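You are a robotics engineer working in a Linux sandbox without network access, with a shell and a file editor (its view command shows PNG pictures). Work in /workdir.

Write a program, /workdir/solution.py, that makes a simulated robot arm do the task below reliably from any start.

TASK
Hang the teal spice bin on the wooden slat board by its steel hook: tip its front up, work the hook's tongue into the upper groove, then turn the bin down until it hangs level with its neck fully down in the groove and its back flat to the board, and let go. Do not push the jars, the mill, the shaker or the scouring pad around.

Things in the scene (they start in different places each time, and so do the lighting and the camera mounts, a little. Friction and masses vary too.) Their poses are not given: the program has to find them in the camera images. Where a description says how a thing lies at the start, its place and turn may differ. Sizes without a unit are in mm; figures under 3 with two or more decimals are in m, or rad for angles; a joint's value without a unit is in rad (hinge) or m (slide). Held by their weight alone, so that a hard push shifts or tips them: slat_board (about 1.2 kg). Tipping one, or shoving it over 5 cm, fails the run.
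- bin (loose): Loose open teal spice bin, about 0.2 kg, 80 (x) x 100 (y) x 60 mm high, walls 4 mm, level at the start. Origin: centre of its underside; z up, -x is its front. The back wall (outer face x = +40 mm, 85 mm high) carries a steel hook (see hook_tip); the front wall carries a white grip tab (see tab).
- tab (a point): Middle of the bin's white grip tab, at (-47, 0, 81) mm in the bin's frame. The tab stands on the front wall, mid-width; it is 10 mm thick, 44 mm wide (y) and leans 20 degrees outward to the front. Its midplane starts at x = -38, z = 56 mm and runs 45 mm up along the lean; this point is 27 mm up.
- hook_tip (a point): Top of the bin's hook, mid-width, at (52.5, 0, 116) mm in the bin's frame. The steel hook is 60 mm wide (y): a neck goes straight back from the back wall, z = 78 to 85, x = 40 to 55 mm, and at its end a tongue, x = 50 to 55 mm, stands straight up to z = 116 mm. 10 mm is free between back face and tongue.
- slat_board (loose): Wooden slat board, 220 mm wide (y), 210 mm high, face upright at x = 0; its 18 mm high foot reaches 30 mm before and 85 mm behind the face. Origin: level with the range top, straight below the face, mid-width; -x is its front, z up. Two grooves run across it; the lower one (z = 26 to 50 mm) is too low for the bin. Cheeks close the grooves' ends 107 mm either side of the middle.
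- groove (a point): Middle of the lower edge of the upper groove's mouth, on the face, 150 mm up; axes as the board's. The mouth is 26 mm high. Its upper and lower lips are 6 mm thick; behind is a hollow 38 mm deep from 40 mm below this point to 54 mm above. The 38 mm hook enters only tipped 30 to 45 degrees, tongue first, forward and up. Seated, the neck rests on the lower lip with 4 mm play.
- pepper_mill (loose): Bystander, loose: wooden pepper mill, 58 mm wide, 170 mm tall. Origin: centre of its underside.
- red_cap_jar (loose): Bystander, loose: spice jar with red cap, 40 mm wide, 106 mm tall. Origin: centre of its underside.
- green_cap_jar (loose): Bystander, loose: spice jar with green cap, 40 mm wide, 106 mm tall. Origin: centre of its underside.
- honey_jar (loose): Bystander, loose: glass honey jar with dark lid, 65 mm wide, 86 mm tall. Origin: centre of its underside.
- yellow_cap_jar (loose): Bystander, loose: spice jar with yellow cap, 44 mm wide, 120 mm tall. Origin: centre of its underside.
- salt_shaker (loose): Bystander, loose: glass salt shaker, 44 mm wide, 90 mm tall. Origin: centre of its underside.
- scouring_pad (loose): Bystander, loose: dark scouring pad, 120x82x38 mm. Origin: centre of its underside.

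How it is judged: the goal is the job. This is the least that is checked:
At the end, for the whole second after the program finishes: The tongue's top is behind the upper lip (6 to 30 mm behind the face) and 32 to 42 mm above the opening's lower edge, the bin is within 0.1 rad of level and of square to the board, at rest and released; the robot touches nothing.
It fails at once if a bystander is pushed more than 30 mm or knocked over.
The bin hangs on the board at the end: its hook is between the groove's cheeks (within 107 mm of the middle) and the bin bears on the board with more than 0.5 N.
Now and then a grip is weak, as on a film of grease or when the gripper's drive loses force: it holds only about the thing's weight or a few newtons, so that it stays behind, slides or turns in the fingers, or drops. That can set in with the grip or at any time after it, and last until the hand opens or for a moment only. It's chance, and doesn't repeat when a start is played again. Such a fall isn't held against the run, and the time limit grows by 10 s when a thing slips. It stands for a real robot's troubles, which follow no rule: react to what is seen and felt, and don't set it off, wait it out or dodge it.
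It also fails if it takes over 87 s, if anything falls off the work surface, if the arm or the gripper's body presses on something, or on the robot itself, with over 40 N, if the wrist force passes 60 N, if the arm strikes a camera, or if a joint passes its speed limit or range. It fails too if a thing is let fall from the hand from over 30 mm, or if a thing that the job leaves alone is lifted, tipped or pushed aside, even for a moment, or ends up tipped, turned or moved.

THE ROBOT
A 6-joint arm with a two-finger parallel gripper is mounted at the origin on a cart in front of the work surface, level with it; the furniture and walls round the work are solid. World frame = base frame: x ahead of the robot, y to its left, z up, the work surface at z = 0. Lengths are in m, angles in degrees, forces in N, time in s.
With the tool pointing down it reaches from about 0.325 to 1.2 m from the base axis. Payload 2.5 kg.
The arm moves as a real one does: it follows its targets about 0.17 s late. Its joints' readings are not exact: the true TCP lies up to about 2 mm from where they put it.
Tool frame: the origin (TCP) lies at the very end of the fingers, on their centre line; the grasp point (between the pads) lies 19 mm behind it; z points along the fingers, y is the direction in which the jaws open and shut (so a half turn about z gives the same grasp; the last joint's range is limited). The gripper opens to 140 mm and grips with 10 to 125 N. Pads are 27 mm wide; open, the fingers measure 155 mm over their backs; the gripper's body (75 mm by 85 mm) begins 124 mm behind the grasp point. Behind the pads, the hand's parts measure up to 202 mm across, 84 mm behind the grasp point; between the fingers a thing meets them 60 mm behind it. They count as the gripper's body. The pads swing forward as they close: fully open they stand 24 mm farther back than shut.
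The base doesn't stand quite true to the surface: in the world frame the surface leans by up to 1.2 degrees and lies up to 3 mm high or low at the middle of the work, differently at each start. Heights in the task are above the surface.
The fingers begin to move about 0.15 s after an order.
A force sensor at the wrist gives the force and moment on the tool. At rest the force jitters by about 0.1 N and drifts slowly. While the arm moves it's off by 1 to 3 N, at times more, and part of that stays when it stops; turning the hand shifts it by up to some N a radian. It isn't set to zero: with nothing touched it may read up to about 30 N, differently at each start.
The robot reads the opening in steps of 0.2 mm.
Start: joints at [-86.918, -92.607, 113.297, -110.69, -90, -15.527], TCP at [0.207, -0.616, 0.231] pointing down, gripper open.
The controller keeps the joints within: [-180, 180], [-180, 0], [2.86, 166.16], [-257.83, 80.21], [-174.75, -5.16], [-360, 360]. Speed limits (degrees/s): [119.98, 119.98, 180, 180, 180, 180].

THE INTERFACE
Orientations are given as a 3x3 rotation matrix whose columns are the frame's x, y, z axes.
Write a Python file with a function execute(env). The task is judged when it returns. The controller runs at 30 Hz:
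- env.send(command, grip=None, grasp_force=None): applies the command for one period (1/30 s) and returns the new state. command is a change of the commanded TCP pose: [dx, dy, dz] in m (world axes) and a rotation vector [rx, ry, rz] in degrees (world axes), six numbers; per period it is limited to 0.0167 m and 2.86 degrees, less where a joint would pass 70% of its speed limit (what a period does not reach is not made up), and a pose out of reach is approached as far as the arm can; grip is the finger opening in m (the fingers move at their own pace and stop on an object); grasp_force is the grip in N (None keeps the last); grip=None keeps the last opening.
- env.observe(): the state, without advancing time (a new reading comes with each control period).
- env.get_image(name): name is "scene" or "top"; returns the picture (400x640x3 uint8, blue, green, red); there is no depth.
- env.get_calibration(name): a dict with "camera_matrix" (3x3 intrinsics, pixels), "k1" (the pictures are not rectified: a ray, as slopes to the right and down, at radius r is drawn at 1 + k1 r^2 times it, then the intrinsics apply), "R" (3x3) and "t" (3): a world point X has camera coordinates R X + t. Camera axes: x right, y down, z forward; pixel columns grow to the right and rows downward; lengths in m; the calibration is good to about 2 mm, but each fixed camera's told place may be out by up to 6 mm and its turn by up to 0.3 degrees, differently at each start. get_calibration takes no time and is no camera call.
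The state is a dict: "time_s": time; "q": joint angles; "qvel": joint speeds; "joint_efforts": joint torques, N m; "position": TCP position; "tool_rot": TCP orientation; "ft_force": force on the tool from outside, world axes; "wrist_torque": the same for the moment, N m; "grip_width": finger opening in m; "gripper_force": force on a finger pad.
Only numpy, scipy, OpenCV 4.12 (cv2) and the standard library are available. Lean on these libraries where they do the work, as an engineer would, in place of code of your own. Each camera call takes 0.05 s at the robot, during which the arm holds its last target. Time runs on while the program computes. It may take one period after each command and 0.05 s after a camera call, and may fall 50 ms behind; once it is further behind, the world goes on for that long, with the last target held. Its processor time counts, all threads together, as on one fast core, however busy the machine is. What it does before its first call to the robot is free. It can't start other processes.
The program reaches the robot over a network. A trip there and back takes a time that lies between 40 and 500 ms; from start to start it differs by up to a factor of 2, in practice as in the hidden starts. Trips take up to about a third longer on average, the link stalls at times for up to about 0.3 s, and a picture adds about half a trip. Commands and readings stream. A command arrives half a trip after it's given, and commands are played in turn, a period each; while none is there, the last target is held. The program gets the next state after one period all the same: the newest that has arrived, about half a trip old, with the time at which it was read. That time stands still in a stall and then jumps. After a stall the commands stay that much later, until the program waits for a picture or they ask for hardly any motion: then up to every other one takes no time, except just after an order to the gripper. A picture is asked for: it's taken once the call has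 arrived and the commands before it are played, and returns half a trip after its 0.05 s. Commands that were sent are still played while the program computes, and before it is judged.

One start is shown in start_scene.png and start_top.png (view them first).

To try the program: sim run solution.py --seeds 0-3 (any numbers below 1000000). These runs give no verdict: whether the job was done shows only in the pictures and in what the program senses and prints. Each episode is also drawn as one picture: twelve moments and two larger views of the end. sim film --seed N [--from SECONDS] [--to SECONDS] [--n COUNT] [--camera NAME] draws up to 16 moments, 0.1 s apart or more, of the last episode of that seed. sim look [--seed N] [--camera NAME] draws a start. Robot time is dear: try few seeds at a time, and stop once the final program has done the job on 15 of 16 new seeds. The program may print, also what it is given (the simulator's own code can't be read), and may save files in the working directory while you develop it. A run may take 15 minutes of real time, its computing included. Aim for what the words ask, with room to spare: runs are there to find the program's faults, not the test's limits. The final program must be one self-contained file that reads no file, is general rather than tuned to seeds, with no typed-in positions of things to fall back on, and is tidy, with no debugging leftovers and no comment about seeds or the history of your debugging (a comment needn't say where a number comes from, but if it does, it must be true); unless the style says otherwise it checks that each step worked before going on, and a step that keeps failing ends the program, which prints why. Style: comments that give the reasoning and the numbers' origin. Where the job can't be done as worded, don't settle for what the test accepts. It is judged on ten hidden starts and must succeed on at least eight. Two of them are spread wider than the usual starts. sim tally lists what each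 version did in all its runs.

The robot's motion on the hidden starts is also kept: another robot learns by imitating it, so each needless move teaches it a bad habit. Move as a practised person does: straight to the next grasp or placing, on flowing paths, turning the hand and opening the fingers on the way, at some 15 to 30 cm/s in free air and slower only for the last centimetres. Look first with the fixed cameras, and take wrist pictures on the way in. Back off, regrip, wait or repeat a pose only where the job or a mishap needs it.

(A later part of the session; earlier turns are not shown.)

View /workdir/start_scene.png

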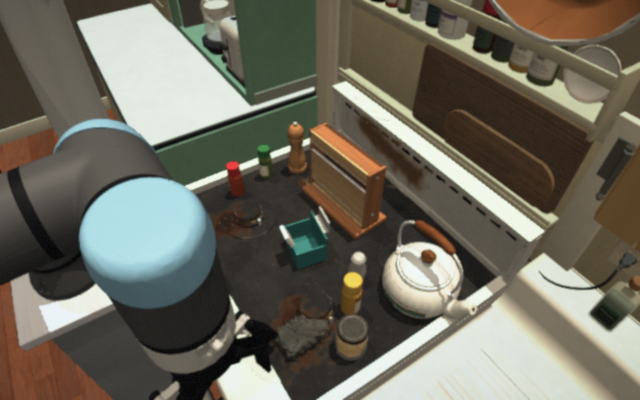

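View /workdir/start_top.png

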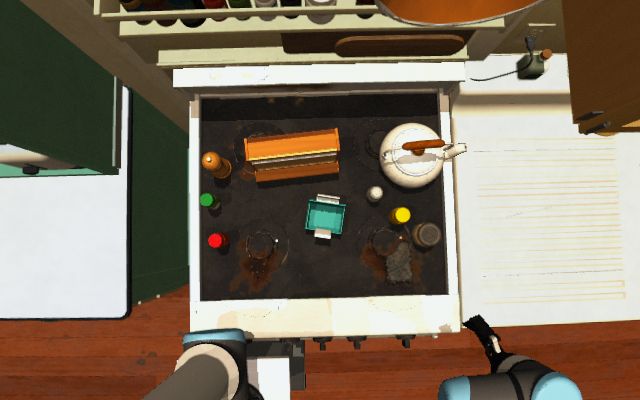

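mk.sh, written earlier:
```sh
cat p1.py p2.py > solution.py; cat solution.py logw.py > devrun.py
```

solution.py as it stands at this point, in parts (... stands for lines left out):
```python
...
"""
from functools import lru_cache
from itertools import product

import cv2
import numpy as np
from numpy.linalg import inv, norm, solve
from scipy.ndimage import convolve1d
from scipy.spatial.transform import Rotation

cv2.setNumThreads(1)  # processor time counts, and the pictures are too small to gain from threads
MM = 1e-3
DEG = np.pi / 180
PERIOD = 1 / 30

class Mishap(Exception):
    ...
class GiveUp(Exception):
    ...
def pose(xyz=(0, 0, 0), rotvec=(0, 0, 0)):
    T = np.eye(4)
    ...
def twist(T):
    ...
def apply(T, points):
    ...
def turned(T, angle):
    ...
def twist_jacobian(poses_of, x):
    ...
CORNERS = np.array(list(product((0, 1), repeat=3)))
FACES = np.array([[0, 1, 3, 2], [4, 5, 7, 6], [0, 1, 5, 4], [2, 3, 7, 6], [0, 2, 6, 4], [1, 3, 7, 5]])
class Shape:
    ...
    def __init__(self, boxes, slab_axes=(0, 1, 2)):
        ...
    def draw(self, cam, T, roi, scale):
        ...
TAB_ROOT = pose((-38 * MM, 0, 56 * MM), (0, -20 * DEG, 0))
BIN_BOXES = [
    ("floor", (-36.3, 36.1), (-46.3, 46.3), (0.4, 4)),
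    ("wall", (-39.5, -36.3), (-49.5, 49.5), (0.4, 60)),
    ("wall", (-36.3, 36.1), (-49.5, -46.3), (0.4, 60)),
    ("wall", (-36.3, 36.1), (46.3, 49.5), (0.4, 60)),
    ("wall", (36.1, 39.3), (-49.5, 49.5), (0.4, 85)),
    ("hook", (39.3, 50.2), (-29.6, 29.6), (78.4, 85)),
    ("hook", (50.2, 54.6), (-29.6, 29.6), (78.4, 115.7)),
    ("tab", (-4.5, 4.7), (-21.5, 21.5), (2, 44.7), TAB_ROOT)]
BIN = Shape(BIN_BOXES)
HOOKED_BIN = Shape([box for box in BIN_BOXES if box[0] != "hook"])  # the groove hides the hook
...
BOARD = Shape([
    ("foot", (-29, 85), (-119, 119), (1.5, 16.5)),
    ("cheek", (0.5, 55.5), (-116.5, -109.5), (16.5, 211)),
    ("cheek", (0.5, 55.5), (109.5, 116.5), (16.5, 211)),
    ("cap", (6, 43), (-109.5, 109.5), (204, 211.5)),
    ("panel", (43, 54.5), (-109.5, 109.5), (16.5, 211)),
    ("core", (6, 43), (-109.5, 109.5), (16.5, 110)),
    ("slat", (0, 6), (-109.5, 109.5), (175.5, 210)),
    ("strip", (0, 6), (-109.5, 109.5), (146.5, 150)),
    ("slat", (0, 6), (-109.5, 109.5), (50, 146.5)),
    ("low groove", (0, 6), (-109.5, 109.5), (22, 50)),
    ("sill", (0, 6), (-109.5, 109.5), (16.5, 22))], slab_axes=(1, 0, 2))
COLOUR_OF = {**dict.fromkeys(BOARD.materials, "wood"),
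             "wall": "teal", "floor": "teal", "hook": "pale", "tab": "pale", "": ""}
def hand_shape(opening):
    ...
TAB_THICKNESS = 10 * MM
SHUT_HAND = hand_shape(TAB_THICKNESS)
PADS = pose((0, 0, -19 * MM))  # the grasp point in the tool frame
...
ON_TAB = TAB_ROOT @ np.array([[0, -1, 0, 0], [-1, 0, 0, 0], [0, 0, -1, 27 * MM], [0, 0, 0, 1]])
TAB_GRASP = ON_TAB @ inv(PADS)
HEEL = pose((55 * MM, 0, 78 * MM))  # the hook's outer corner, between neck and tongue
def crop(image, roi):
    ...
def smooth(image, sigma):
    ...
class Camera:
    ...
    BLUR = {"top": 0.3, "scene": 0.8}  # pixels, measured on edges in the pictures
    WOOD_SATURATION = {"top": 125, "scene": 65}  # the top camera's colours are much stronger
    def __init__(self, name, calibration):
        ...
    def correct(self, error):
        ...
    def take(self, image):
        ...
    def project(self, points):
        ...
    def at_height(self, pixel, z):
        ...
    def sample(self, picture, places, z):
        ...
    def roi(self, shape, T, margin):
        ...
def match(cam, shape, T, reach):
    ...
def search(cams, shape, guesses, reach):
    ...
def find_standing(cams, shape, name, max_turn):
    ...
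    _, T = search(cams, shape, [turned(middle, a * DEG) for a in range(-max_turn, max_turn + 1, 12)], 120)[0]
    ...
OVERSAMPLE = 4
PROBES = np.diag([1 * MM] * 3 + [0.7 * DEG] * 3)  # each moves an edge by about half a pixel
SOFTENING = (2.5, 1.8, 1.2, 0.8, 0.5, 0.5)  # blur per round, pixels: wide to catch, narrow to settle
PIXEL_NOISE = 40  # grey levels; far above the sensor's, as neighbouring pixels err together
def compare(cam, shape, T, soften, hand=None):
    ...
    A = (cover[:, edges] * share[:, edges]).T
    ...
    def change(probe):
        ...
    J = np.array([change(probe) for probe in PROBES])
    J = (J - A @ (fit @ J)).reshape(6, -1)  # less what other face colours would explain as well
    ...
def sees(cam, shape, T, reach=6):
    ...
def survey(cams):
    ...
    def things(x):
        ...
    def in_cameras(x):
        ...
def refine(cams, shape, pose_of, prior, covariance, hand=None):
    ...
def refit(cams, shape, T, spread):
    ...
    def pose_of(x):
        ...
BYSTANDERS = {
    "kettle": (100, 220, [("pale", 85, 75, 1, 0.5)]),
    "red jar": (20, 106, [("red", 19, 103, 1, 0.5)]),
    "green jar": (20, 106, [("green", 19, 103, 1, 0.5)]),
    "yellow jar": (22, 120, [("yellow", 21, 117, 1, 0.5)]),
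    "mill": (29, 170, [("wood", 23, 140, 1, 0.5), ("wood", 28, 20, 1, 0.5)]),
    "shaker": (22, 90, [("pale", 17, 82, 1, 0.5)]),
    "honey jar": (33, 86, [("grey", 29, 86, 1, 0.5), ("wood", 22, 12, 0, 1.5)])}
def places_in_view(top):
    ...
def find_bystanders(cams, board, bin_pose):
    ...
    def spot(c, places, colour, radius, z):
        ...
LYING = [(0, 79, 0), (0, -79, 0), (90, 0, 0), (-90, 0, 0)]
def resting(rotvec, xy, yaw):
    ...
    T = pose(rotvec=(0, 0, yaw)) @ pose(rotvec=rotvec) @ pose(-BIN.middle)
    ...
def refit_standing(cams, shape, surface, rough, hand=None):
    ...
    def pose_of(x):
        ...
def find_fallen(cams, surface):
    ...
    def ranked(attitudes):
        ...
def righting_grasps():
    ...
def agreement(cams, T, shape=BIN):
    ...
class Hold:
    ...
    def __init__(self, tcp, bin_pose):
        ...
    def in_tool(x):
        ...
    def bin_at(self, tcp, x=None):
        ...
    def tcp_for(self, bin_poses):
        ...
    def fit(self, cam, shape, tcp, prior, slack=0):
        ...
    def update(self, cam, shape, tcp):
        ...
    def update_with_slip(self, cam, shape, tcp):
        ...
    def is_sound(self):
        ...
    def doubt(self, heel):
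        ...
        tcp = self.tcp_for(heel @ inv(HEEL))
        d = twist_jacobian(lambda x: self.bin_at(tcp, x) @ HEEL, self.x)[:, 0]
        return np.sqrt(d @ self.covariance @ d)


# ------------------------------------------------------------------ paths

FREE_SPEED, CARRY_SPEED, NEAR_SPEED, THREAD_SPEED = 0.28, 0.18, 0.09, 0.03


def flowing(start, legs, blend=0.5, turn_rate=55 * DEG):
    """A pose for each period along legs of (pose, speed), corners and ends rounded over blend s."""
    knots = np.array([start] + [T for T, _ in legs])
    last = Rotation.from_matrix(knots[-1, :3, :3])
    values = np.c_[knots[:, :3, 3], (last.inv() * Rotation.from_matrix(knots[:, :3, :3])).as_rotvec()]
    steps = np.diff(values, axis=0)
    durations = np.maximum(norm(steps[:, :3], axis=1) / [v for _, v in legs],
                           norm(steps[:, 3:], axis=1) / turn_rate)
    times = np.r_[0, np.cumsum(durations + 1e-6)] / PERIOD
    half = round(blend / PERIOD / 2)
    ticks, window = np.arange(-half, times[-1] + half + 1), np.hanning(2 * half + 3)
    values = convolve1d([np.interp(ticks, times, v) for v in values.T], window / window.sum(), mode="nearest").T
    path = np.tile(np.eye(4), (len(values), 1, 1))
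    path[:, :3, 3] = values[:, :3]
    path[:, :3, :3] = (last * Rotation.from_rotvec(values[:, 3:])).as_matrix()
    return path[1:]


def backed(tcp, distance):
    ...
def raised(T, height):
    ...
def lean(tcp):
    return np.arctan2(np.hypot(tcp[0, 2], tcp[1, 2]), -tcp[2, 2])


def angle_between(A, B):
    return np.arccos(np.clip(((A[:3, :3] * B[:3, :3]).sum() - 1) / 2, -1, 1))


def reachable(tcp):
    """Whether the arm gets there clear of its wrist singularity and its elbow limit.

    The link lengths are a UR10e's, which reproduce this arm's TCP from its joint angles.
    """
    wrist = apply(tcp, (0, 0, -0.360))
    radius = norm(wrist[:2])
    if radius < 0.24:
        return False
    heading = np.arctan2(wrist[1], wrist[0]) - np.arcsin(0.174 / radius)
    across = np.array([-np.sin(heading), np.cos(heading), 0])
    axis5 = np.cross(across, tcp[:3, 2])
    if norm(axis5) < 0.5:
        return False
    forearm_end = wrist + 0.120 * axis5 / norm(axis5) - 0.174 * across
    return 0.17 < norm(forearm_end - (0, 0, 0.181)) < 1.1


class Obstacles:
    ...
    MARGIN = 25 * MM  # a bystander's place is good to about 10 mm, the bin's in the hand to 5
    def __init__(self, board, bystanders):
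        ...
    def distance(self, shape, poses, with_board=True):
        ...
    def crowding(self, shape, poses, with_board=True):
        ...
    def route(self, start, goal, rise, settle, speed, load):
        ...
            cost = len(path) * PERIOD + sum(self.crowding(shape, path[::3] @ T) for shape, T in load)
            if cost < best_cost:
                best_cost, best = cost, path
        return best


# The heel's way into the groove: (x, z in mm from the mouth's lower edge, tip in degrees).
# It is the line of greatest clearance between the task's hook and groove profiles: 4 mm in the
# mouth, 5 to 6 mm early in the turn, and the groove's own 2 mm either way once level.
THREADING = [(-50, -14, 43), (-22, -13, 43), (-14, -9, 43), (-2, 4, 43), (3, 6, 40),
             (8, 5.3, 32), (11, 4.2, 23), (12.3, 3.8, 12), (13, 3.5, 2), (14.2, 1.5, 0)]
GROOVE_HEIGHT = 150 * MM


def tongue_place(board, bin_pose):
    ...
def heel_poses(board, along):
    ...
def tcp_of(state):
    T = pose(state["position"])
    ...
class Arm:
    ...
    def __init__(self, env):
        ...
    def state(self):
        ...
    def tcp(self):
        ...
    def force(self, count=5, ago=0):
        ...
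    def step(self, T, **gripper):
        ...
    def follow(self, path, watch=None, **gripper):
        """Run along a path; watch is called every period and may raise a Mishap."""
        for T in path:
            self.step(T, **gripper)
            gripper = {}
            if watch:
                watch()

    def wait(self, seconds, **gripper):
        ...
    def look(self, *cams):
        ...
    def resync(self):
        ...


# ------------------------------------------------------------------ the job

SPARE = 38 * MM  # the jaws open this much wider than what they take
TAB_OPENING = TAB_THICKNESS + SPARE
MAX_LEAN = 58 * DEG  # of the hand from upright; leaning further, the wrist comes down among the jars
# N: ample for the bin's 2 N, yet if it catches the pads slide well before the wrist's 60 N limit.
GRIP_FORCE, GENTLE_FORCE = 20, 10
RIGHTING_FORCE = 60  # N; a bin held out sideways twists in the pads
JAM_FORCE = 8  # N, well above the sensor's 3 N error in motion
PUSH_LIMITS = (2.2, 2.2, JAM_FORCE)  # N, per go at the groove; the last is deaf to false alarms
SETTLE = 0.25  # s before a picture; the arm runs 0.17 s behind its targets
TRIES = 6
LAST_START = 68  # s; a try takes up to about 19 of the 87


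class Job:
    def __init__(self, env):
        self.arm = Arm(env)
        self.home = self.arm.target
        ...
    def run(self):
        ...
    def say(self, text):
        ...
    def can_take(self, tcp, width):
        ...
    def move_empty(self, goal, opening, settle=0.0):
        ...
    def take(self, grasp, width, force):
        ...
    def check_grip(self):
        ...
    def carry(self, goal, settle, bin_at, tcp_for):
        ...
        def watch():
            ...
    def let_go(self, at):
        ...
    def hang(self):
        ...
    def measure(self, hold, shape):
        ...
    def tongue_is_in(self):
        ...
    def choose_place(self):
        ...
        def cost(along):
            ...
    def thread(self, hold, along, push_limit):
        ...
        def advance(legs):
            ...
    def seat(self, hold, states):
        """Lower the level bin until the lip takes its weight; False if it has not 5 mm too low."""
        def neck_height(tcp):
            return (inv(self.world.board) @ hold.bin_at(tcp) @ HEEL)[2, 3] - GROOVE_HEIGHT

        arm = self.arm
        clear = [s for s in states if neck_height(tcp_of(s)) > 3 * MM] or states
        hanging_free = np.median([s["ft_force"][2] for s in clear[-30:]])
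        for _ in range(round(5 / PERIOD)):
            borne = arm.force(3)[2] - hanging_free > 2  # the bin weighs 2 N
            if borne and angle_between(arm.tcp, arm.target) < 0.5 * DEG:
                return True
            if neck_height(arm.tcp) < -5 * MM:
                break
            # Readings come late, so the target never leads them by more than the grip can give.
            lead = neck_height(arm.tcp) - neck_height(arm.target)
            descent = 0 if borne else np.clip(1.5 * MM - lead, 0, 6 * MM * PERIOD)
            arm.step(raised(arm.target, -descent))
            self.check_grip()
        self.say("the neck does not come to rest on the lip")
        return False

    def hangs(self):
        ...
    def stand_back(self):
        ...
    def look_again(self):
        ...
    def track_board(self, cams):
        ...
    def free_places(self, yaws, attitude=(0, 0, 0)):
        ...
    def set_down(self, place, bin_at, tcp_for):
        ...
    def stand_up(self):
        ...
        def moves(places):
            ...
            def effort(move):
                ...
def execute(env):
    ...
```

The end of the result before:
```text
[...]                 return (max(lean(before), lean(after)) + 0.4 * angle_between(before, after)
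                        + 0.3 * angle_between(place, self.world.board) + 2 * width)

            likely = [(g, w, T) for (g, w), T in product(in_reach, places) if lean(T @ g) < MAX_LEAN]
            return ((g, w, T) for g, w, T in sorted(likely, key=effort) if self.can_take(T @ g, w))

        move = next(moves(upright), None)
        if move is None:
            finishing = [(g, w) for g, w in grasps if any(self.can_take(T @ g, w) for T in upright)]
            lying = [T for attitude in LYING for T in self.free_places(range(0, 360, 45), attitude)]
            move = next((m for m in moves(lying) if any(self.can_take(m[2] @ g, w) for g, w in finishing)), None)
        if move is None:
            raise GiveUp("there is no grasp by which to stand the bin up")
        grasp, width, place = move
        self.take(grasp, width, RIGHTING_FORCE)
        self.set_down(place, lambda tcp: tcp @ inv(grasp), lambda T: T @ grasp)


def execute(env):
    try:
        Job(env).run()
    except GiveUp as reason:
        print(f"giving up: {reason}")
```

```bash
cd /workdir; cat > t11.py <<'E'
import solution
from solution import *
import pickle,glob,copy
np.set_printoptions(precision=1,suppress=True,linewidth=200)
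def ik(T):
    w=apply(T,(0,0,-.36)); r=norm(w[:2]); h=np.arctan2(w[1],w[0])-np.arcsin(min(1,.174/r)); n=np.array([-np.sin(h),np.cos(h),0]); a=np.cross(n,T[:3,2])
    f=w+.12*a/norm(a)-(0,0,.181); u=f@[np.cos(h),np.sin(h),0]; d=np.hypot(u,f[2]); q3=np.arccos((d*d-.6127**2-.5716**2)/2/.6127/.5716)
    return np.degrees([h,-np.arctan2(f[2],u)-np.arctan2(.5716*np.sin(q3),.6127+.5716*np.cos(q3)),q3])
home=tcp_of(pickle.load(open('data/s0.pkl','rb'))['s']); print(ik(home))
W=Obstacles(pose((.7,-.18,0)),np.array([[2,2,.01,.01]]))
if __name__=='__main__':
  for x,y,a in product((.39,.41,.435),(-.04,-.1,-.2),(-40,0,40)):
    G=pose((x,y,0),(0,0,a*DEG))@TAB_GRASP; P=W.route(home,G,home,backed(G,.09),FREE_SPEED,[]); Q=np.array([ik(T) for T in P])
    print(x,y,a,'speed %',abs(np.diff(Q,axis=0)).max(0)*30/[1.2,1.2,1.8],'q2min %.0f q3max %.0f'%(Q[:,1].min(),Q[:,2].max()),len(P))
  S=solution.SOFTENING
  for f in sorted(glob.glob('data/r*.pkl')):
    d=pickle.load(open(f,'rb')); cams=[Camera(n,d['cal'][n]) for n in ('top','scene')]; C=dict(zip(('top','scene'),cams))
    def use(i):
        n,im,s,_=d['shots'][i]; C[n].take(im); return tcp_of(s)
    if d['shots'][3][0]!='scene' or d['shots'][3][2]['grip_width']<.004: continue
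    use(0);use(1); B,b=survey(cams); G=use(2); h=Hold(G,b); h.update(cams[0],BIN,G); G=use(3); r=[]
    for s in (S,S+(.5,)*8):
        solution.SOFTENING=s; g=copy.copy(h); sl=g.update_with_slip(cams[1],BIN,G); r.append((g.bin_at(G)@HEEL)[:3,3]*1e3)
    solution.SOFTENING=S; print(f,r[1]-r[0],sl,abs(d['shots'][3][2]['qvel']).max().round(1))
E
OPENBLAS_NUM_THREADS=1 python3 t11.py
```

```text
[-86.9 -92.7 113.3]
0.39 -0.04 -40 speed % [75.9 31.7 14.8] q2min -151 q3max 160 105
0.39 -0.04 0 speed % [30.5 35.4 13.7] q2min -160 q3max 161 100
0.39 -0.04 40 speed % [15.8 20.  12. ] q2min -136 q3max 155 96
0.39 -0.1 -40 speed % [61.  31.4 15. ] q2min -149 q3max 161 99
0.39 -0.1 0 speed % [19.5 35.9 13.9] q2min -153 q3max 160 94
0.39 -0.1 40 speed % [11.8 18.1 11.8] q2min -128 q3max 152 89
0.39 -0.2 -40 speed % [35.2 30.  15.6] q2min -142 q3max 160 89
0.39 -0.2 0 speed % [12.  31.1 14.1] q2min -137 q3max 156 83
0.39 -0.2 40 speed % [ 8.2 14.9 11.4] q2min -116 q3max 147 79
0.41 -0.04 -40 speed % [69.8 28.8 14.6] q2min -146 q3max 159 106
0.41 -0.04 0 speed % [32.7 30.2 13.5] q2min -154 q3max 160 100
0.41 -0.04 40 speed % [18.  18.2 11.7] q2min -132 q3max 154 96
0.41 -0.1 -40 speed % [58.7 28.2 14.8] q2min -144 q3max 160 99
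0.41 -0.1 0 speed % [20.6 30.2 13.6] q2min -148 q3max 159 94
0.41 -0.1 40 speed % [13.9 16.5 11.5] q2min -126 q3max 151 90
0.41 -0.2 -40 speed % [37.6 26.5 15.2] q2min -138 q3max 159 89
0.41 -0.2 0 speed % [11.9 27.1 13.8] q2min -134 q3max 156 84
0.41 -0.2 40 speed % [10.  14.1 11. ] q2min -114 q3max 146 80
0.435 -0.04 -40 speed % [63.3 25.9 14.2] q2min -141 q3max 157 106
0.435 -0.04 0 speed % [35.2 25.7 13.2] q2min -146 q3max 160 101
0.435 -0.04 40 speed % [20.2 16.6 11.3] q2min -128 q3max 152 97
0.435 -0.1 -40 speed % [55.6 25.1 14.4] q2min -138 q3max 158 100
0.435 -0.1 0 speed % [24.4 24.9 13.2] q2min -141 q3max 158 95
0.435 -0.1 40 speed % [16.2 15.5 11.1] q2min -122 q3max 150 91
0.435 -0.2 -40 speed % [39.3 23.3 14.7] q2min -132 q3max 157 90
0.435 -0.2 0 speed % [14.2 22.4 13.3] q2min -130 q3max 154 85
0.435 -0.2 40 speed % [12.1 13.2 10.5] q2min -112 q3max 144 81
data/r22071.pkl [ 0.2 -0.2 -0.3] False 0.1
data/r25347.pkl [ 0.1 -0.1 -0.1] False 0.2
data/r33165.pkl [-0. -0. -0.] False 0.1
data/r35509.pkl [-0. -0. -0.] False 0.1
data/r38143.pkl [-0.4  0.  -0.3] False 0.1
data/r38338.pkl [ 0.1 -0.   0.2] False 0.1
data/r45502.pkl [-0.   0.1  0.2] False 0.4
data/r47655.pkl [ 0.1 -0.  -0. ] False 0.2
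data/r60712.pkl [-0.3  0.1 -0.1] False 0.1
data/r63388.pkl [ 0.1 -0.   0.1] False 0.2
data/r63709.pkl [-0.1  0.2 -0.2] False 0.2
data/r6543.pkl [ 0.1 -0.1 -0.2] False 0.1
data/r69182.pkl [-0. -0.  0.] False 0.1
data/r8023.pkl [0.  0.1 0.2] False 0.1
data/r81914.pkl [ 0.2 -0.1 -0.1] False 0.1
data/r86074.pkl [-0.1  0.1  0.1] False 0.1
```

```bash
cd /workdir; python3 - <<'E'
s=open('p2.py').read()
a=s.index("def reachable("); b=s.index("    across = np.array([-np.sin")
s=s[:a]+'''def wrist_and_heading(tcp):
    """The wrist's centre and the base joint's angle for a TCP pose.

    The link lengths, here and below, are a UR10e's: they reproduce this arm's TCP readings.
    """
    wrist = apply(tcp, (0, 0, -0.360))
    return wrist, np.arctan2(wrist[1], wrist[0]) - np.arcsin(min(1, 0.174 / norm(wrist[:2])))


def paced(path):
    """A TCP path, slowed where the base joint would pass half its speed limit (near the base)."""
    need = abs(np.diff([wrist_and_heading(T)[1] for T in path])) / (60 * DEG * PERIOD)
    if not (need > 1).any():
        return path
    times = np.r_[0, np.cumsum(uniform_filter1d(maximum_filter1d(np.maximum(need, 1), 9), 9))]
    ticks = np.linspace(0, times[-1], int(times[-1]) + 2)
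    return stacked(np.transpose([np.interp(ticks, times, v) for v in path[:, :3, 3].T]),
                   Slerp(times, Rotation.from_matrix(path[:, :3, :3]))(ticks))


def reachable(tcp):
    """Whether the arm gets there clear of its singularities and its elbow limit."""
    wrist, heading = wrist_and_heading(tcp)
    if norm(wrist[:2]) < 0.21:
        return False
'''+s[b:]
s=s.replace('''    path = np.tile(np.eye(4), (len(values), 1, 1))
    path[:, :3, 3] = values[:, :3]
    path[:, :3, :3] = (last * Rotation.from_rotvec(values[:, 3:])).as_matrix()
    return path[1:]
''','''    return stacked(values[1:, :3], last * Rotation.from_rotvec(values[1:, 3:]))
''')
s=s.replace("def flowing(",'''def stacked(positions, rotations):
    path = np.tile(np.eye(4), (len(positions), 1, 1))
    path[:, :3, 3], path[:, :3, :3] = positions, rotations.as_matrix()
    return path


def flowing(''')
s=s.replace("        for T in path:\n            self.step(T, **gripper)","        for T in paced(path):\n            self.step(T, **gripper)")
s=s.replace("# N: ample for the bin's 2 N, yet if it catches the pads slide well before the wrist's 60 N limit.","# N: ample for the bin's 2 N, yet two pads with a friction near 1 slide below the wrist's 60 N limit.")
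s=s.replace("False if it has not 5 mm too low.","False if 5 mm too low it still has not.")
s=s.replace("FREE_SPEED, CARRY_SPEED, NEAR_SPEED, THREAD_SPEED = 0.28, 0.18, 0.09, 0.03","# m/s: empty hand, loaded hand, last centimetres, and inside the groove.\nFREE_SPEED, CARRY_SPEED, NEAR_SPEED, THREAD_SPEED = 0.28, 0.18, 0.09, 0.03")
s=s.replace("# It is the line of greatest clearance between the task's hook and groove profiles: 4 mm in the\n# mouth, 5 to 6 mm early in the turn, and the groove's own 2 mm either way once level.","# By the task's hook and groove profiles it clears by 4 mm in the mouth, 5 to 6 mm early in the\n# turn and the groove's own 2 mm either way near level; it ends just off the face and the lip.")
s=s.replace("LAST_START = 68  # s; a try takes up to about 19 of the 87","LAST_START = 68  # s; leaves a last try 19 of the 87")
open('p2.py','w').write(s)
s=open('p1.py').read()
s=s.replace("import convolve1d","import convolve1d, maximum_filter1d, uniform_filter1d").replace("import Rotation","import Rotation, Slerp")
open('p1.py','w').write(s)
E
sh mk.sh; python3 - <<'E'
from t11 import *
G=pose((.39,-.04,0),(0,0,-40*DEG))@TAB_GRASP; P=paced(W.route(home,G,home,backed(G,.09),FREE_SPEED,[])); Q=np.array([ik(T) for T in P])
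print(abs(np.diff(Q,axis=0)).max(0)*30/[1.2,1.2,1.8],len(P),abs(P[-1]-G).max(),len(paced([])),len(paced([G])))
E
md5sum solution.py; sim run solution.py --seeds 100-107
cat > ends.py <<'E'
import cv2,sys,glob,os,numpy as np
T=[]
for s in range(int(sys.argv[1]),int(sys.argv[2])+1):
    im=cv2.imread(max(glob.glob(f'pics/film_*_{s}.png'),key=os.path.getmtime))
    t=np.vstack([cv2.resize(im[790:1000,170:450],(476,357),interpolation=cv2.INTER_CUBIC),cv2.resize(im[785:935,810:1010],(476,357),interpolation=cv2.INTER_CUBIC)]); cv2.putText(t,str(s),(200,25),0,.8,(0,255,255),2); T.append(t)
cv2.imwrite('a.png',np.vstack([np.hstack(T[:4]),np.hstack(T[4:])]))
E
python3 ends.py 100 107
```

View /workdir/a.png

```text
[-86.9 -92.7 113.3]
[49.7 31.5 14.7] 114 3.3306690738754696e-16 0 1
227c59224250610d9deaa730dd988be4  solution.py
seed 100: ran (16.62 s, 1.07 s of it while the program computed)
  peaks (forces smoothed over 0.04 s; joint_speed as a share of its limit): {'wrist_N': 8.23, 'joint_speed': 0.3}
  printed:
    15.1 s: the bin hangs on the board
seed 101: ran (19.56 s, 1.26 s of it while the program computed)
  peaks (forces smoothed over 0.04 s; joint_speed as a share of its limit): {'wrist_N': 9.96, 'joint_speed': 0.37}
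  printed:
    17.9 s: the bin hangs on the board
seed 102: ran (17.92 s, 1.09 s of it while the program computed)
  peaks (forces smoothed over 0.04 s; joint_speed as a share of its limit): {'wrist_N': 6.83, 'joint_speed': 0.3}
  printed:
    16.3 s: the bin hangs on the board
seed 103: ran (18.33 s, 1.08 s of it while the program computed)
  peaks (forces smoothed over 0.04 s; joint_speed as a share of its limit): {'wrist_N': 7.94, 'joint_speed': 0.34}
  printed:
    16.7 s: the bin hangs on the board
seed 104: ran (16.22 s, 1.11 s of it while the program computed)
  peaks (forces smoothed over 0.04 s; joint_speed as a share of its limit): {'wrist_N': 8.2, 'joint_speed': 0.39}
  printed:
    14.7 s: the bin hangs on the board
seed 105: ran (15.93 s, 0.97 s of it while the program computed)
  peaks (forces smoothed over 0.04 s; joint_speed as a share of its limit): {'wrist_N': 6.65, 'joint_speed': 0.33}
  printed:
    14.4 s: the bin hangs on the board
seed 106: ran (16.41 s, 1.1 s of it while the program computed)
  peaks (forces smoothed over 0.04 s; joint_speed as a share of its limit): {'wrist_N': 4.98, 'joint_speed': 0.34}
  printed:
    14.9 s: the bin hangs on the board
seed 107: ran (16.5 s, 1.38 s of it while the program computed)
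  peaks (forces smoothed over 0.04 s; joint_speed as a share of its limit): {'wrist_N': 9.62, 'joint_speed': 0.39}
  printed:
    14.9 s: the bin hangs on the board
seed 100 drawn, picture: /workdir/pics/film_62_100.png
seed 101 drawn, picture: /workdir/pics/film_62_101.png
seed 102 drawn, picture: /workdir/pics/film_62_102.png
seed 103 drawn, picture: /workdir/pics/film_62_103.png
seed 104 drawn, picture: /workdir/pics/film_62_104.png
seed 105 drawn, picture: /workdir/pics/film_62_105.png
seed 106 drawn, picture: /workdir/pics/film_62_106.png
seed 107 drawn, picture: /workdir/pics/film_62_107.png
8 run
```

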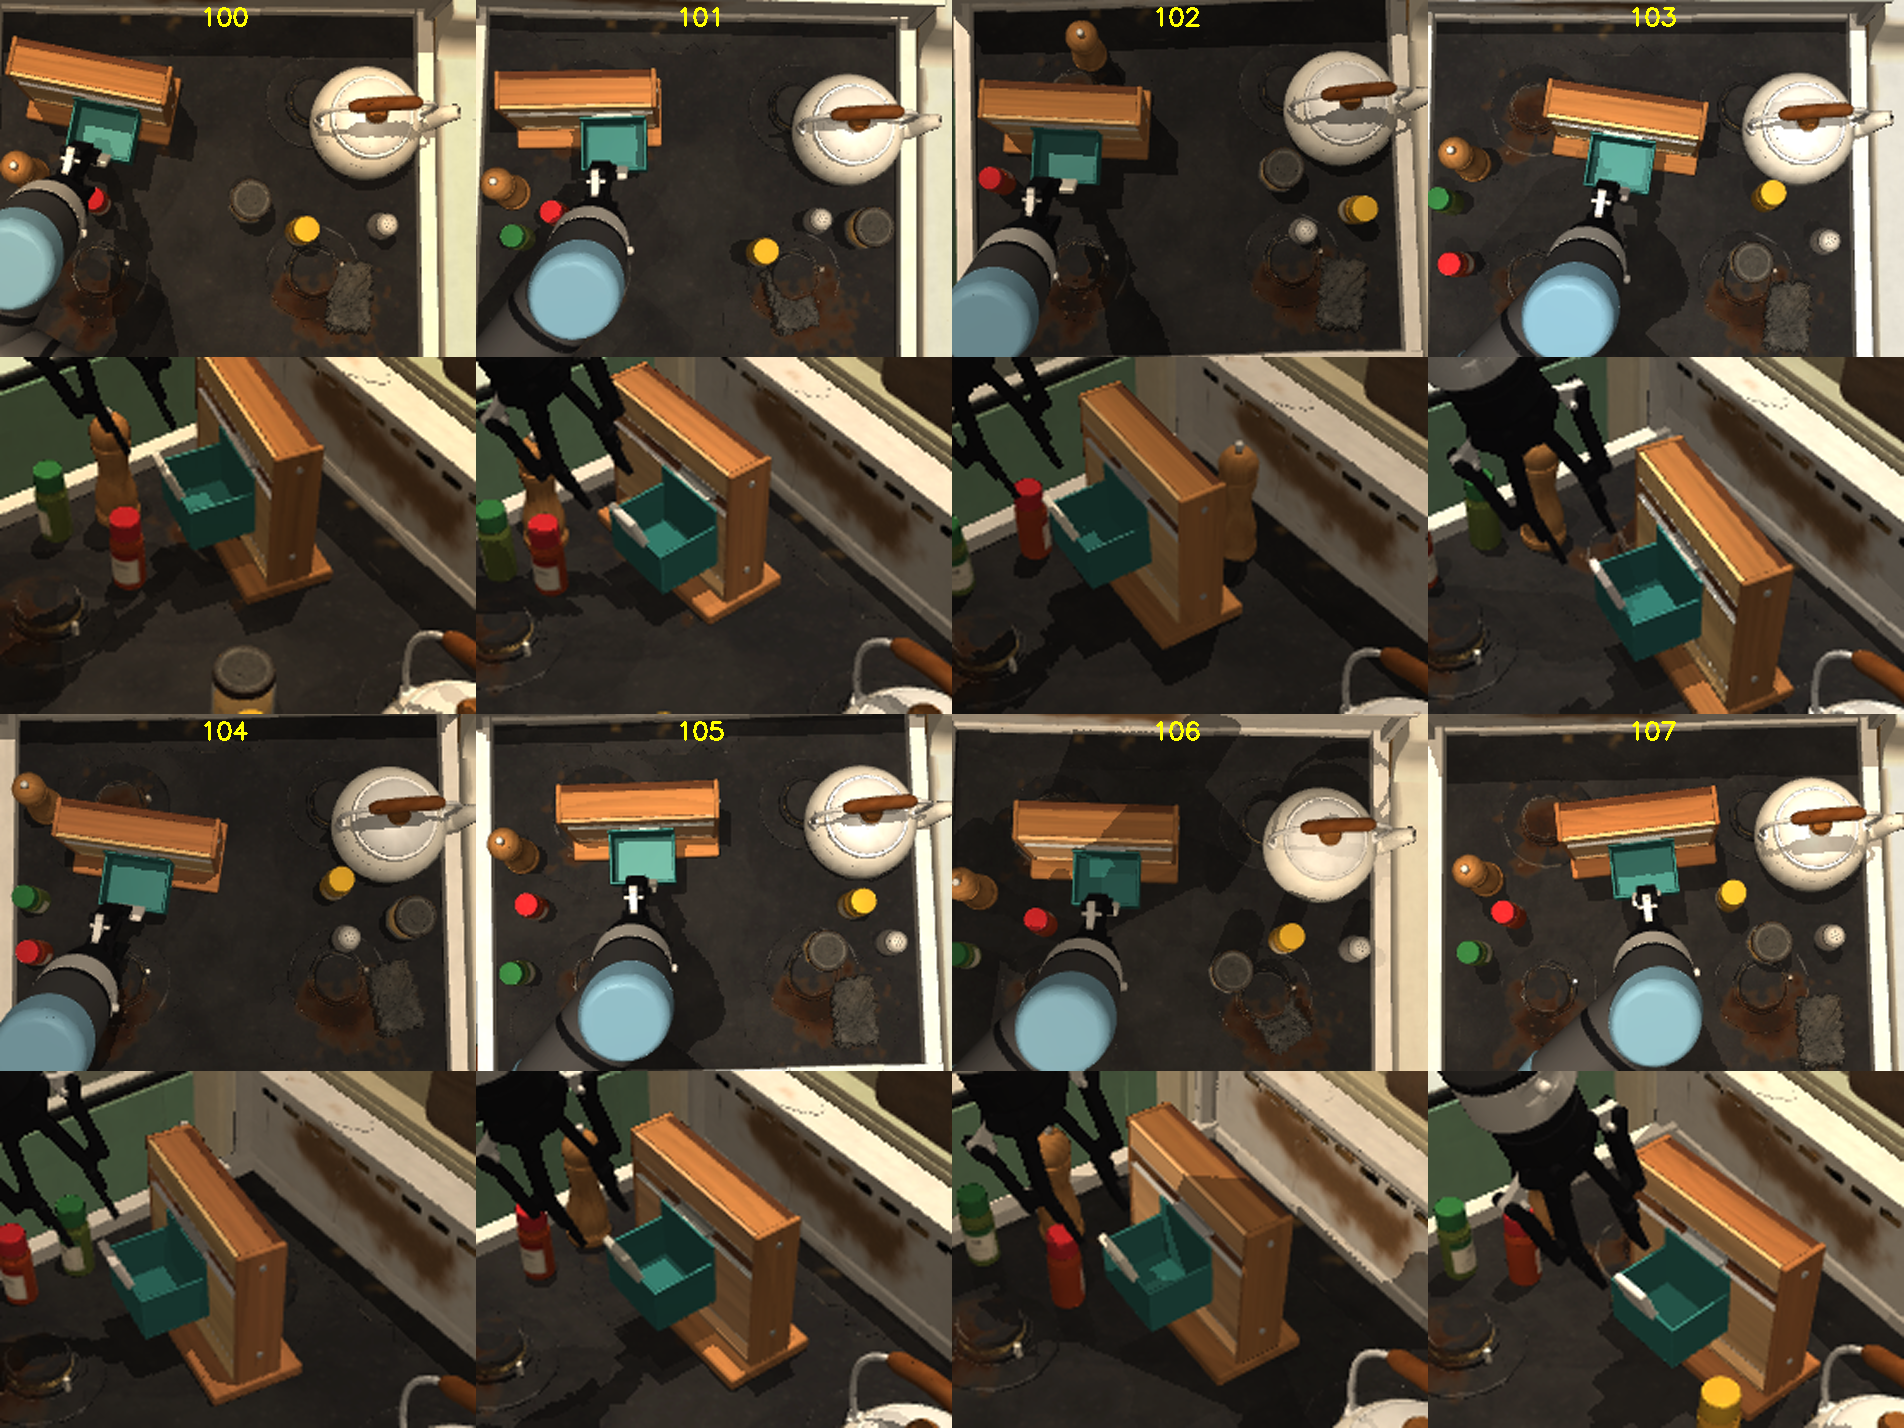

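```bash
cd /workdir; sim run solution.py --seeds 108-115 | grep -v drawn; python3 ends.py 108 115
cat > df.py <<'E'
import cv2,subprocess,numpy as np
T=[]
for s in range(100,116):
    f=subprocess.run(f'sim film --seed {s} --n 2 --camera scene',shell=True,capture_output=True,text=True).stdout.split()[-1]; im=cv2.imread(f)
    if s==100: print(im.shape)
    h=im.shape[0]; w=h*4//3; a,b=im[:,:w],im[:,w:2*w]
    g=[cv2.cvtColor(x,cv2.COLOR_BGR2GRAY) for x in (a,b)]; o=np.dstack([g[1],g[1],g[0]])
    t=cv2.resize(o[int(.25*h):int(.87*h),int(.27*w):int(.75*w)],(440,426),interpolation=cv2.INTER_CUBIC); cv2.putText(t,str(s),(10,25),0,.8,(0,255,255),2); T.append(t)
cv2.imwrite('b.png',np.vstack([np.hstack(T[i:i+4]) for i in range(0,16,4)]))
E
python3 df.py
```

View /workdir/a.png

View /workdir/b.png

```text
seed 108: ran (16.57 s, 1.12 s of it while the program computed)
  peaks (forces smoothed over 0.04 s; joint_speed as a share of its limit): {'wrist_N': 8.74, 'joint_speed': 0.38}
  printed:
    15.0 s: the bin hangs on the board
seed 109: ran (16.01 s, 1.26 s of it while the program computed)
  peaks (forces smoothed over 0.04 s; joint_speed as a share of its limit): {'wrist_N': 10.48, 'joint_speed': 0.28}
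  printed:
    14.5 s: the bin hangs on the board
seed 110: ran (15.75 s, 1.08 s of it while the program computed)
  peaks (forces smoothed over 0.04 s; joint_speed as a share of its limit): {'wrist_N': 10.37, 'joint_speed': 0.42}
  printed:
    14.1 s: the bin hangs on the board
seed 111: ran (16.05 s, 1.13 s of it while the program computed)
  peaks (forces smoothed over 0.04 s; joint_speed as a share of its limit): {'wrist_N': 11.49, 'joint_speed': 0.33}
  printed:
    14.5 s: the bin hangs on the board
seed 112: ran (17.12 s, 1.27 s of it while the program computed)
  peaks (forces smoothed over 0.04 s; joint_speed as a share of its limit): {'wrist_N': 6.14, 'joint_speed': 0.4}
  printed:
    15.5 s: the bin hangs on the board
seed 113: ran (17.68 s, 1.11 s of it while the program computed)
  peaks (forces smoothed over 0.04 s; joint_speed as a share of its limit): {'wrist_N': 10.67, 'joint_speed': 0.36}
  printed:
    16.0 s: the bin hangs on the board
seed 114: ran (15.92 s, 1.14 s of it while the program computed)
  peaks (forces smoothed over 0.04 s; joint_speed as a share of its limit): {'wrist_N': 7.35, 'joint_speed': 0.32}
  printed:
    14.4 s: the bin hangs on the board
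seed 115: ran (17.58 s, 1.1 s of it while the program computed)
  peaks (forces smoothed over 0.04 s; joint_speed as a share of its limit): {'wrist_N': 10.37, 'joint_speed': 0.33}
  printed:
    15.9 s: the bin hangs on the board
8 run
(450, 1200, 3)
```

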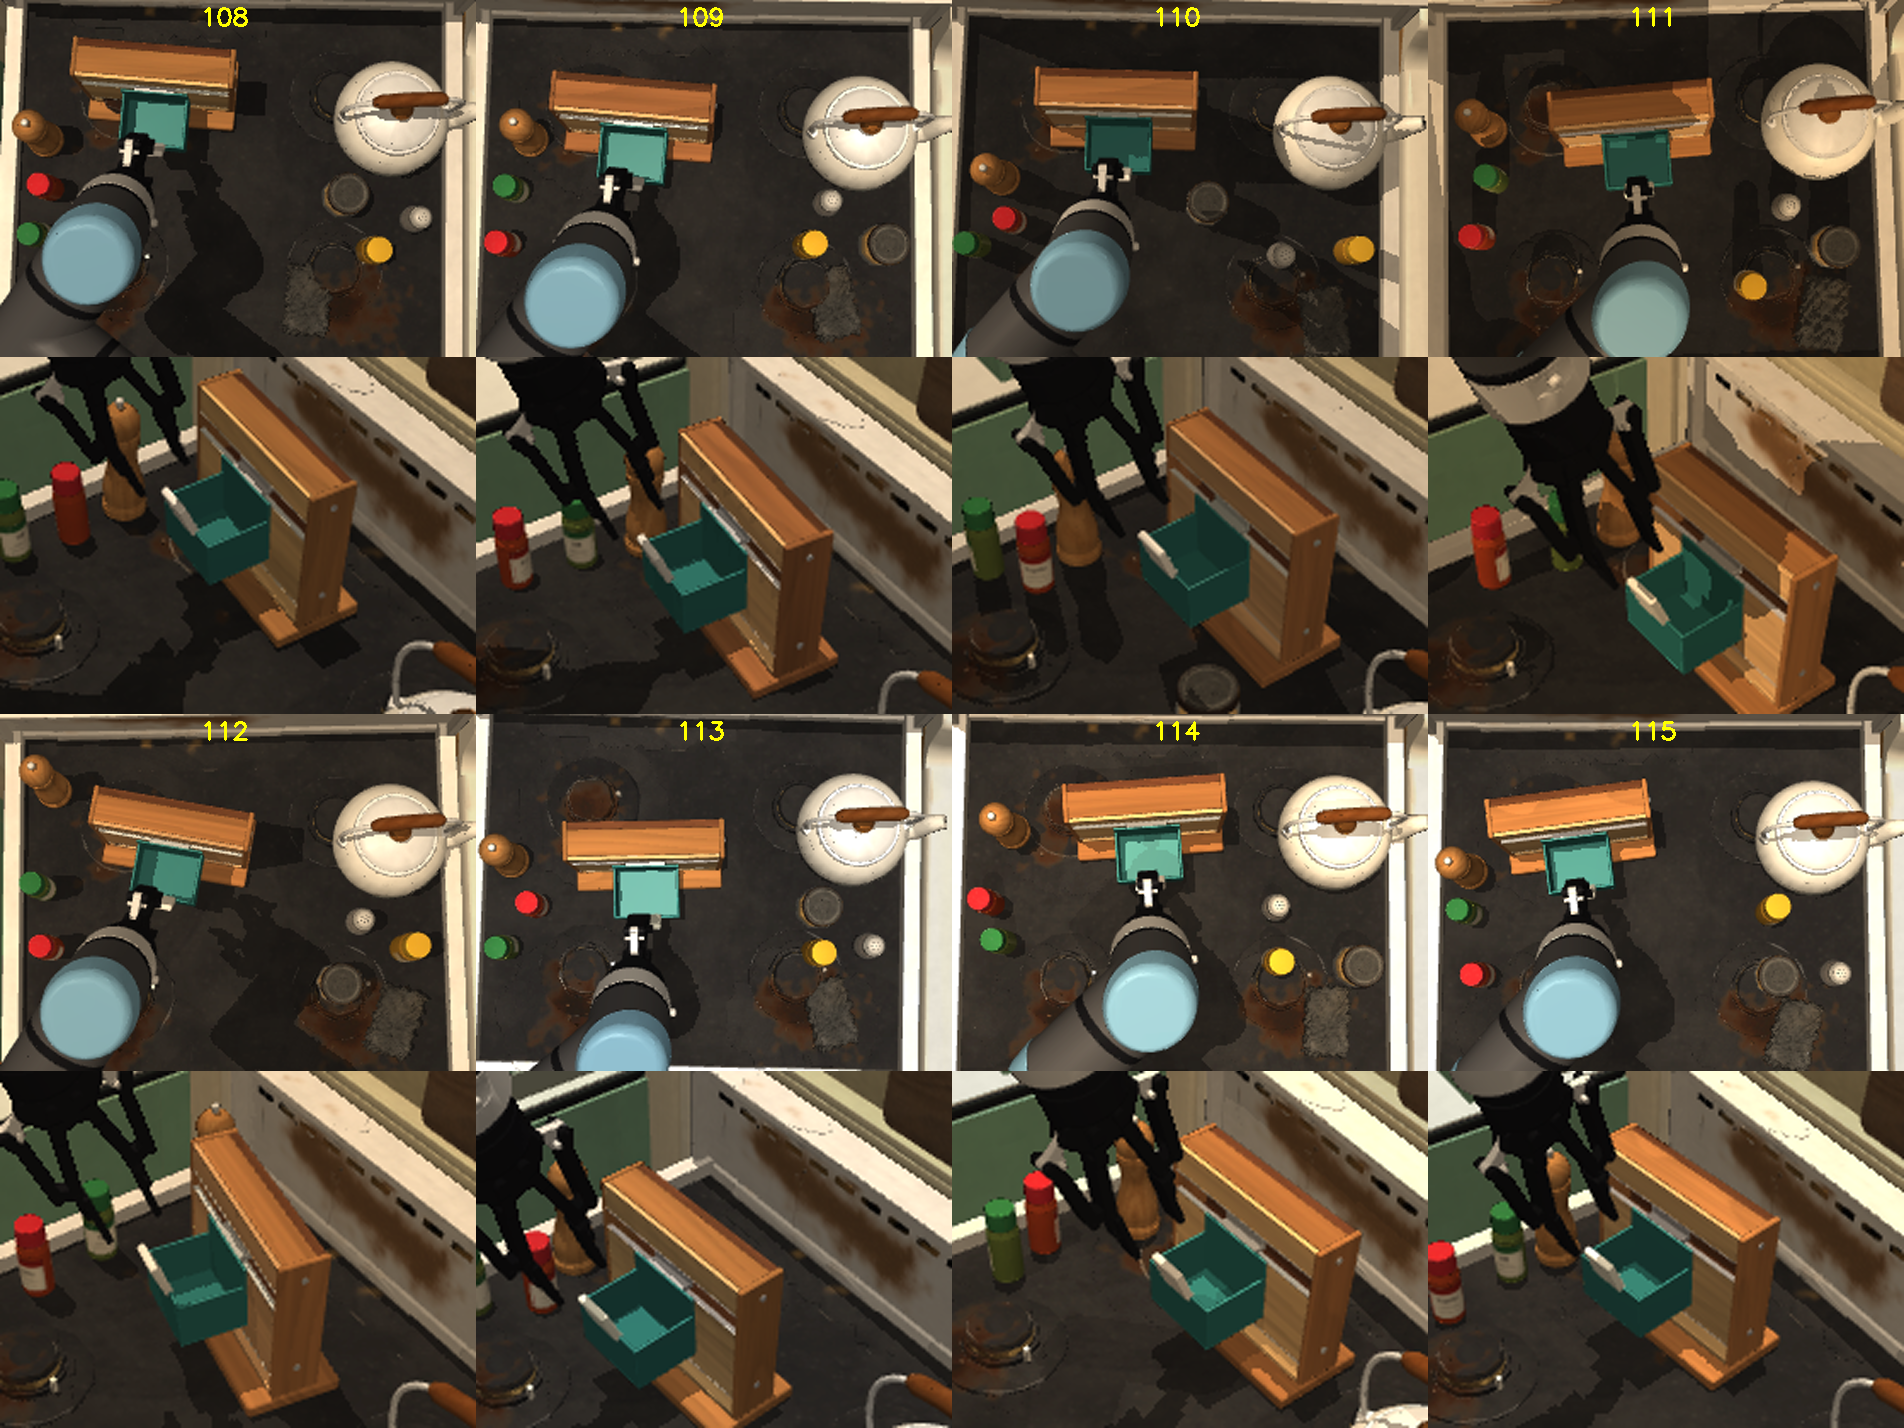

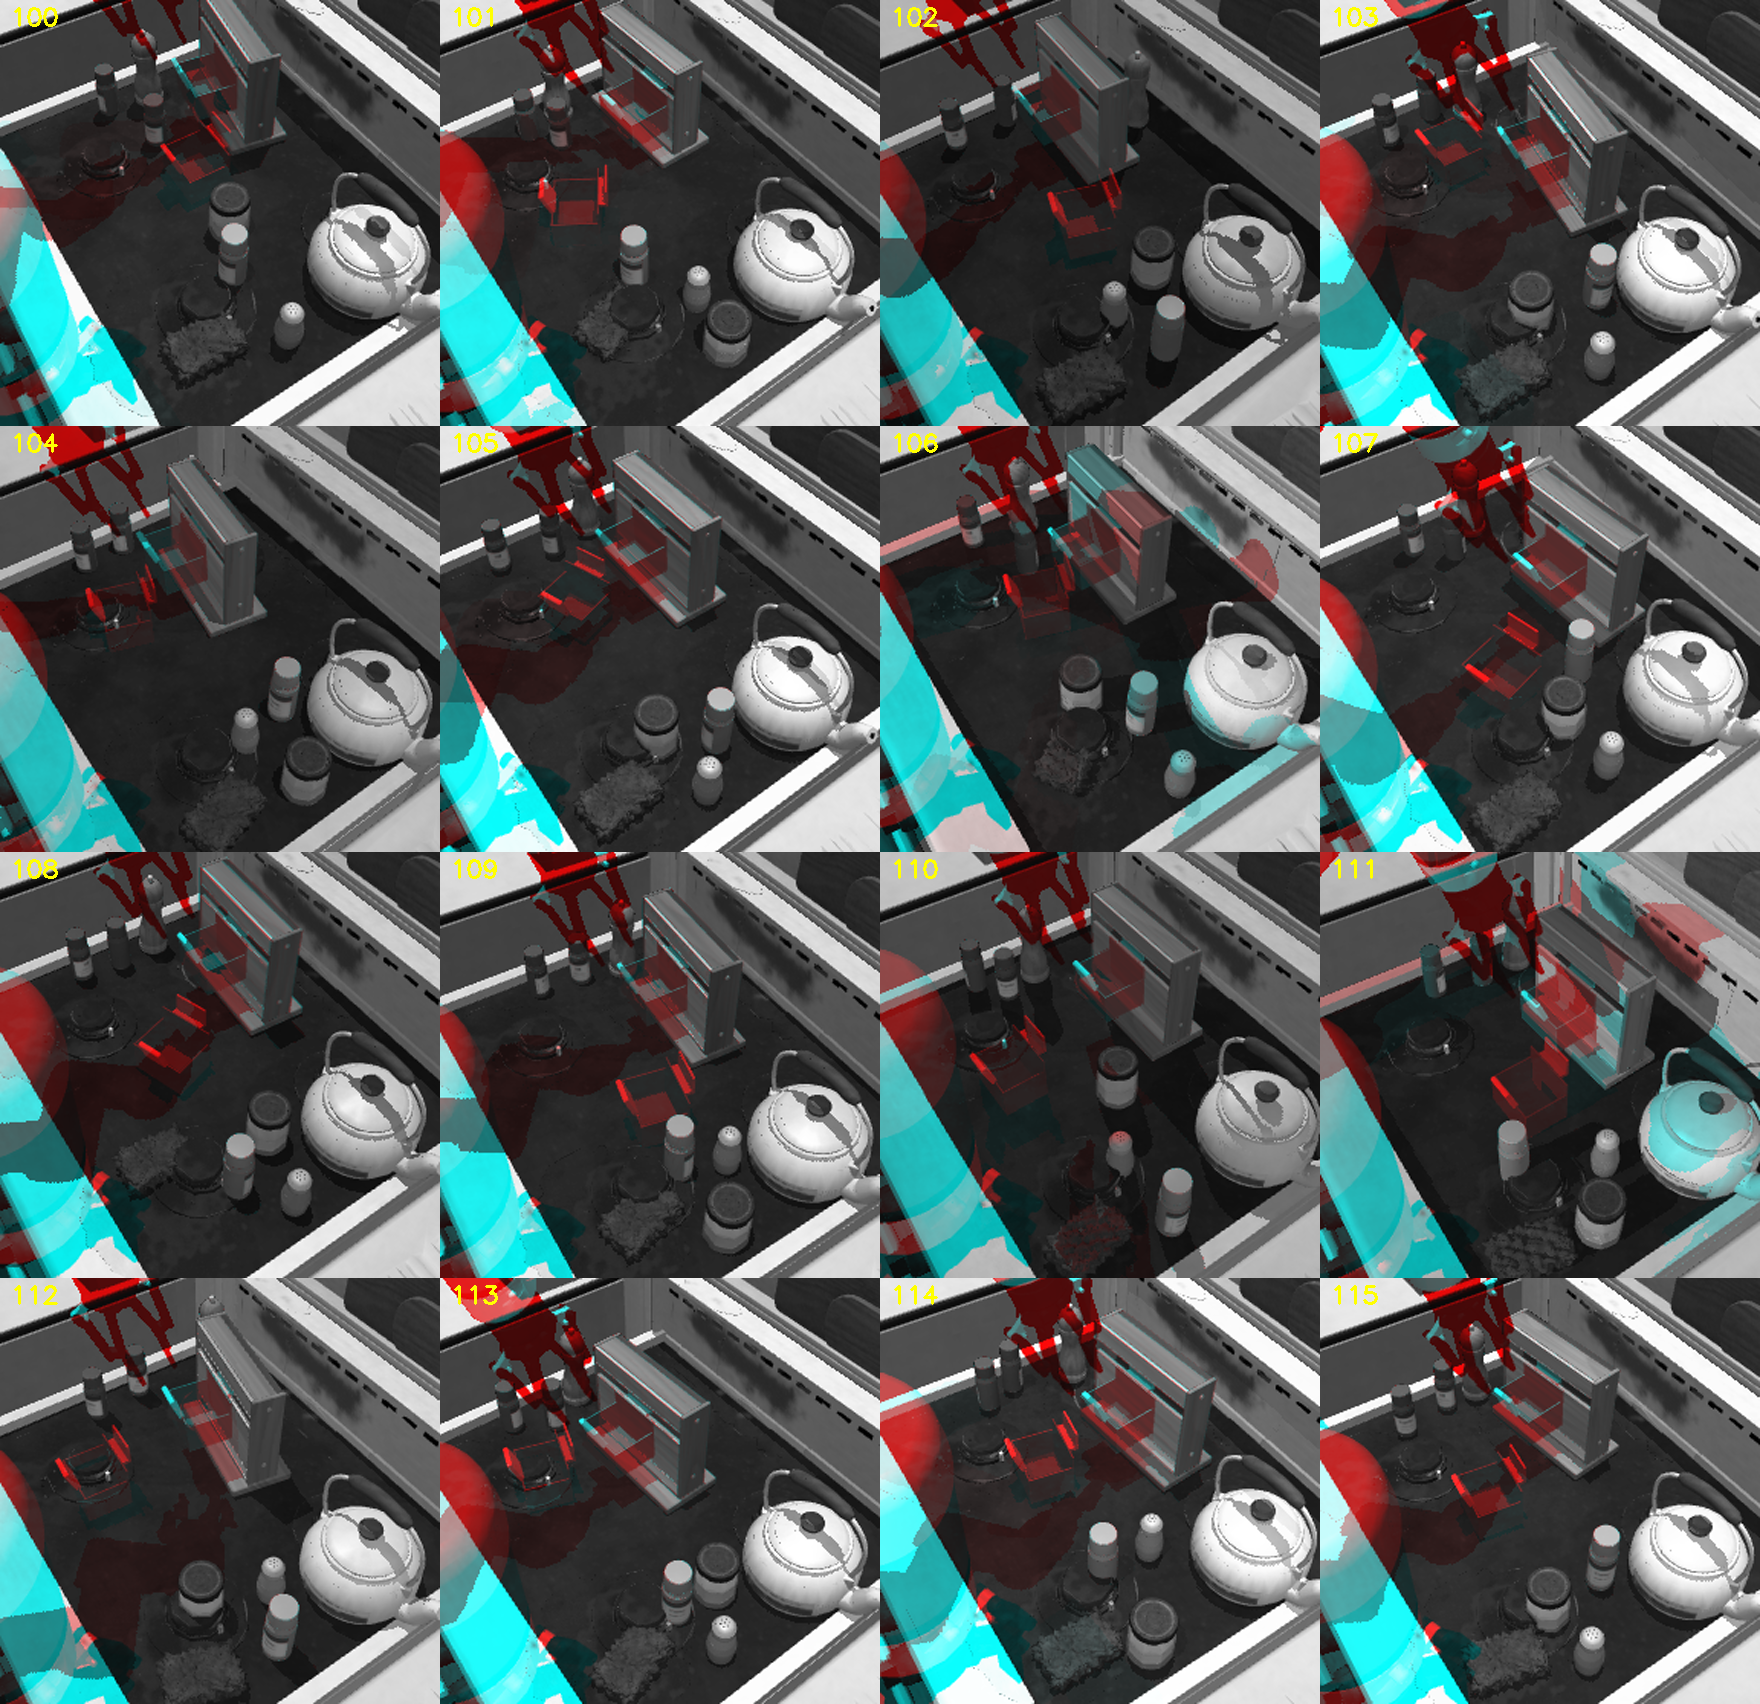

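```bash
cd /workdir; sim tally; for f in *.py *.sh a.png b.png trace.txt data; do [ "$f" != solution.py ] && mv "$f" dev/; done; rm -rf __pycache__; md5sum solution.py; grep -nE "seed|open\(|pickle|debug" solution.py; grep -nE "^(import|from) " solution.py; ls
```

```text
versions 1-17: 42 runs
version 18, devrun.py: 2 runs, on seeds 2,7; peak wrist force 10 N, highest fall 0 mm, largest shift of a thing to be left alone 1 mm
version 19, droprun.py: 1 runs, on seeds 11; peak wrist force 5 N, highest fall 67 mm, largest shift of a thing to be left alone 1 mm
version 20, droprun.py: 1 runs, on seeds 12; peak wrist force 62 N, highest fall 79 mm, largest shift of a thing to be left alone 1 mm
version 21, droprun.py: 1 runs, on seeds 13; peak wrist force 40 N, highest fall 0 mm, largest shift of a thing to be left alone 1 mm
version 22, droprun.py: 1 runs, on seeds 14; peak wrist force 60 N, highest fall 9 mm, largest shift of a thing to be left alone 1 mm
version 23, droprun.py: 1 runs, on seeds 12; peak wrist force 12 N, highest fall 89 mm, largest shift of a thing to be left alone 1 mm
version 24, droprun.py: 1 runs, on seeds 14; peak wrist force 9 N, highest fall 4 mm, largest shift of a thing to be left alone 1 mm
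version 25, droprun.py: 1 runs, on seeds 14; peak wrist force 15 N, highest fall 11 mm, largest shift of a thing to be left alone 1 mm
version 26, droprun.py: 1 runs, on seeds 11; peak wrist force 9 N, highest fall 67 mm, largest shift of a thing to be left alone 1 mm
version 27, droprun.py: 1 runs, on seeds 13; peak wrist force 10 N, highest fall 3 mm, largest shift of a thing to be left alone 1 mm
version 28, droprun.py: 1 runs, on seeds 15; peak wrist force 11 N, highest fall 66 mm, largest shift of a thing to be left alone 1 mm
version 29, solution.py as it stands: 16 runs, on seeds 100-115; peak wrist force 12 N, highest fall 0 mm, largest shift of a thing to be left alone 1 mm
227c59224250610d9deaa730dd988be4  solution.py
14:from functools import lru_cache
15:from itertools import product
17:import cv2
18:import numpy as np
19:from numpy.linalg import inv, norm, solve
20:from scipy.ndimage import convolve1d, maximum_filter1d, uniform_filter1d
21:from scipy.spatial.transform import Rotation, Slerp
dev
pics
solution.py
start_scene.png
start_top.png
```

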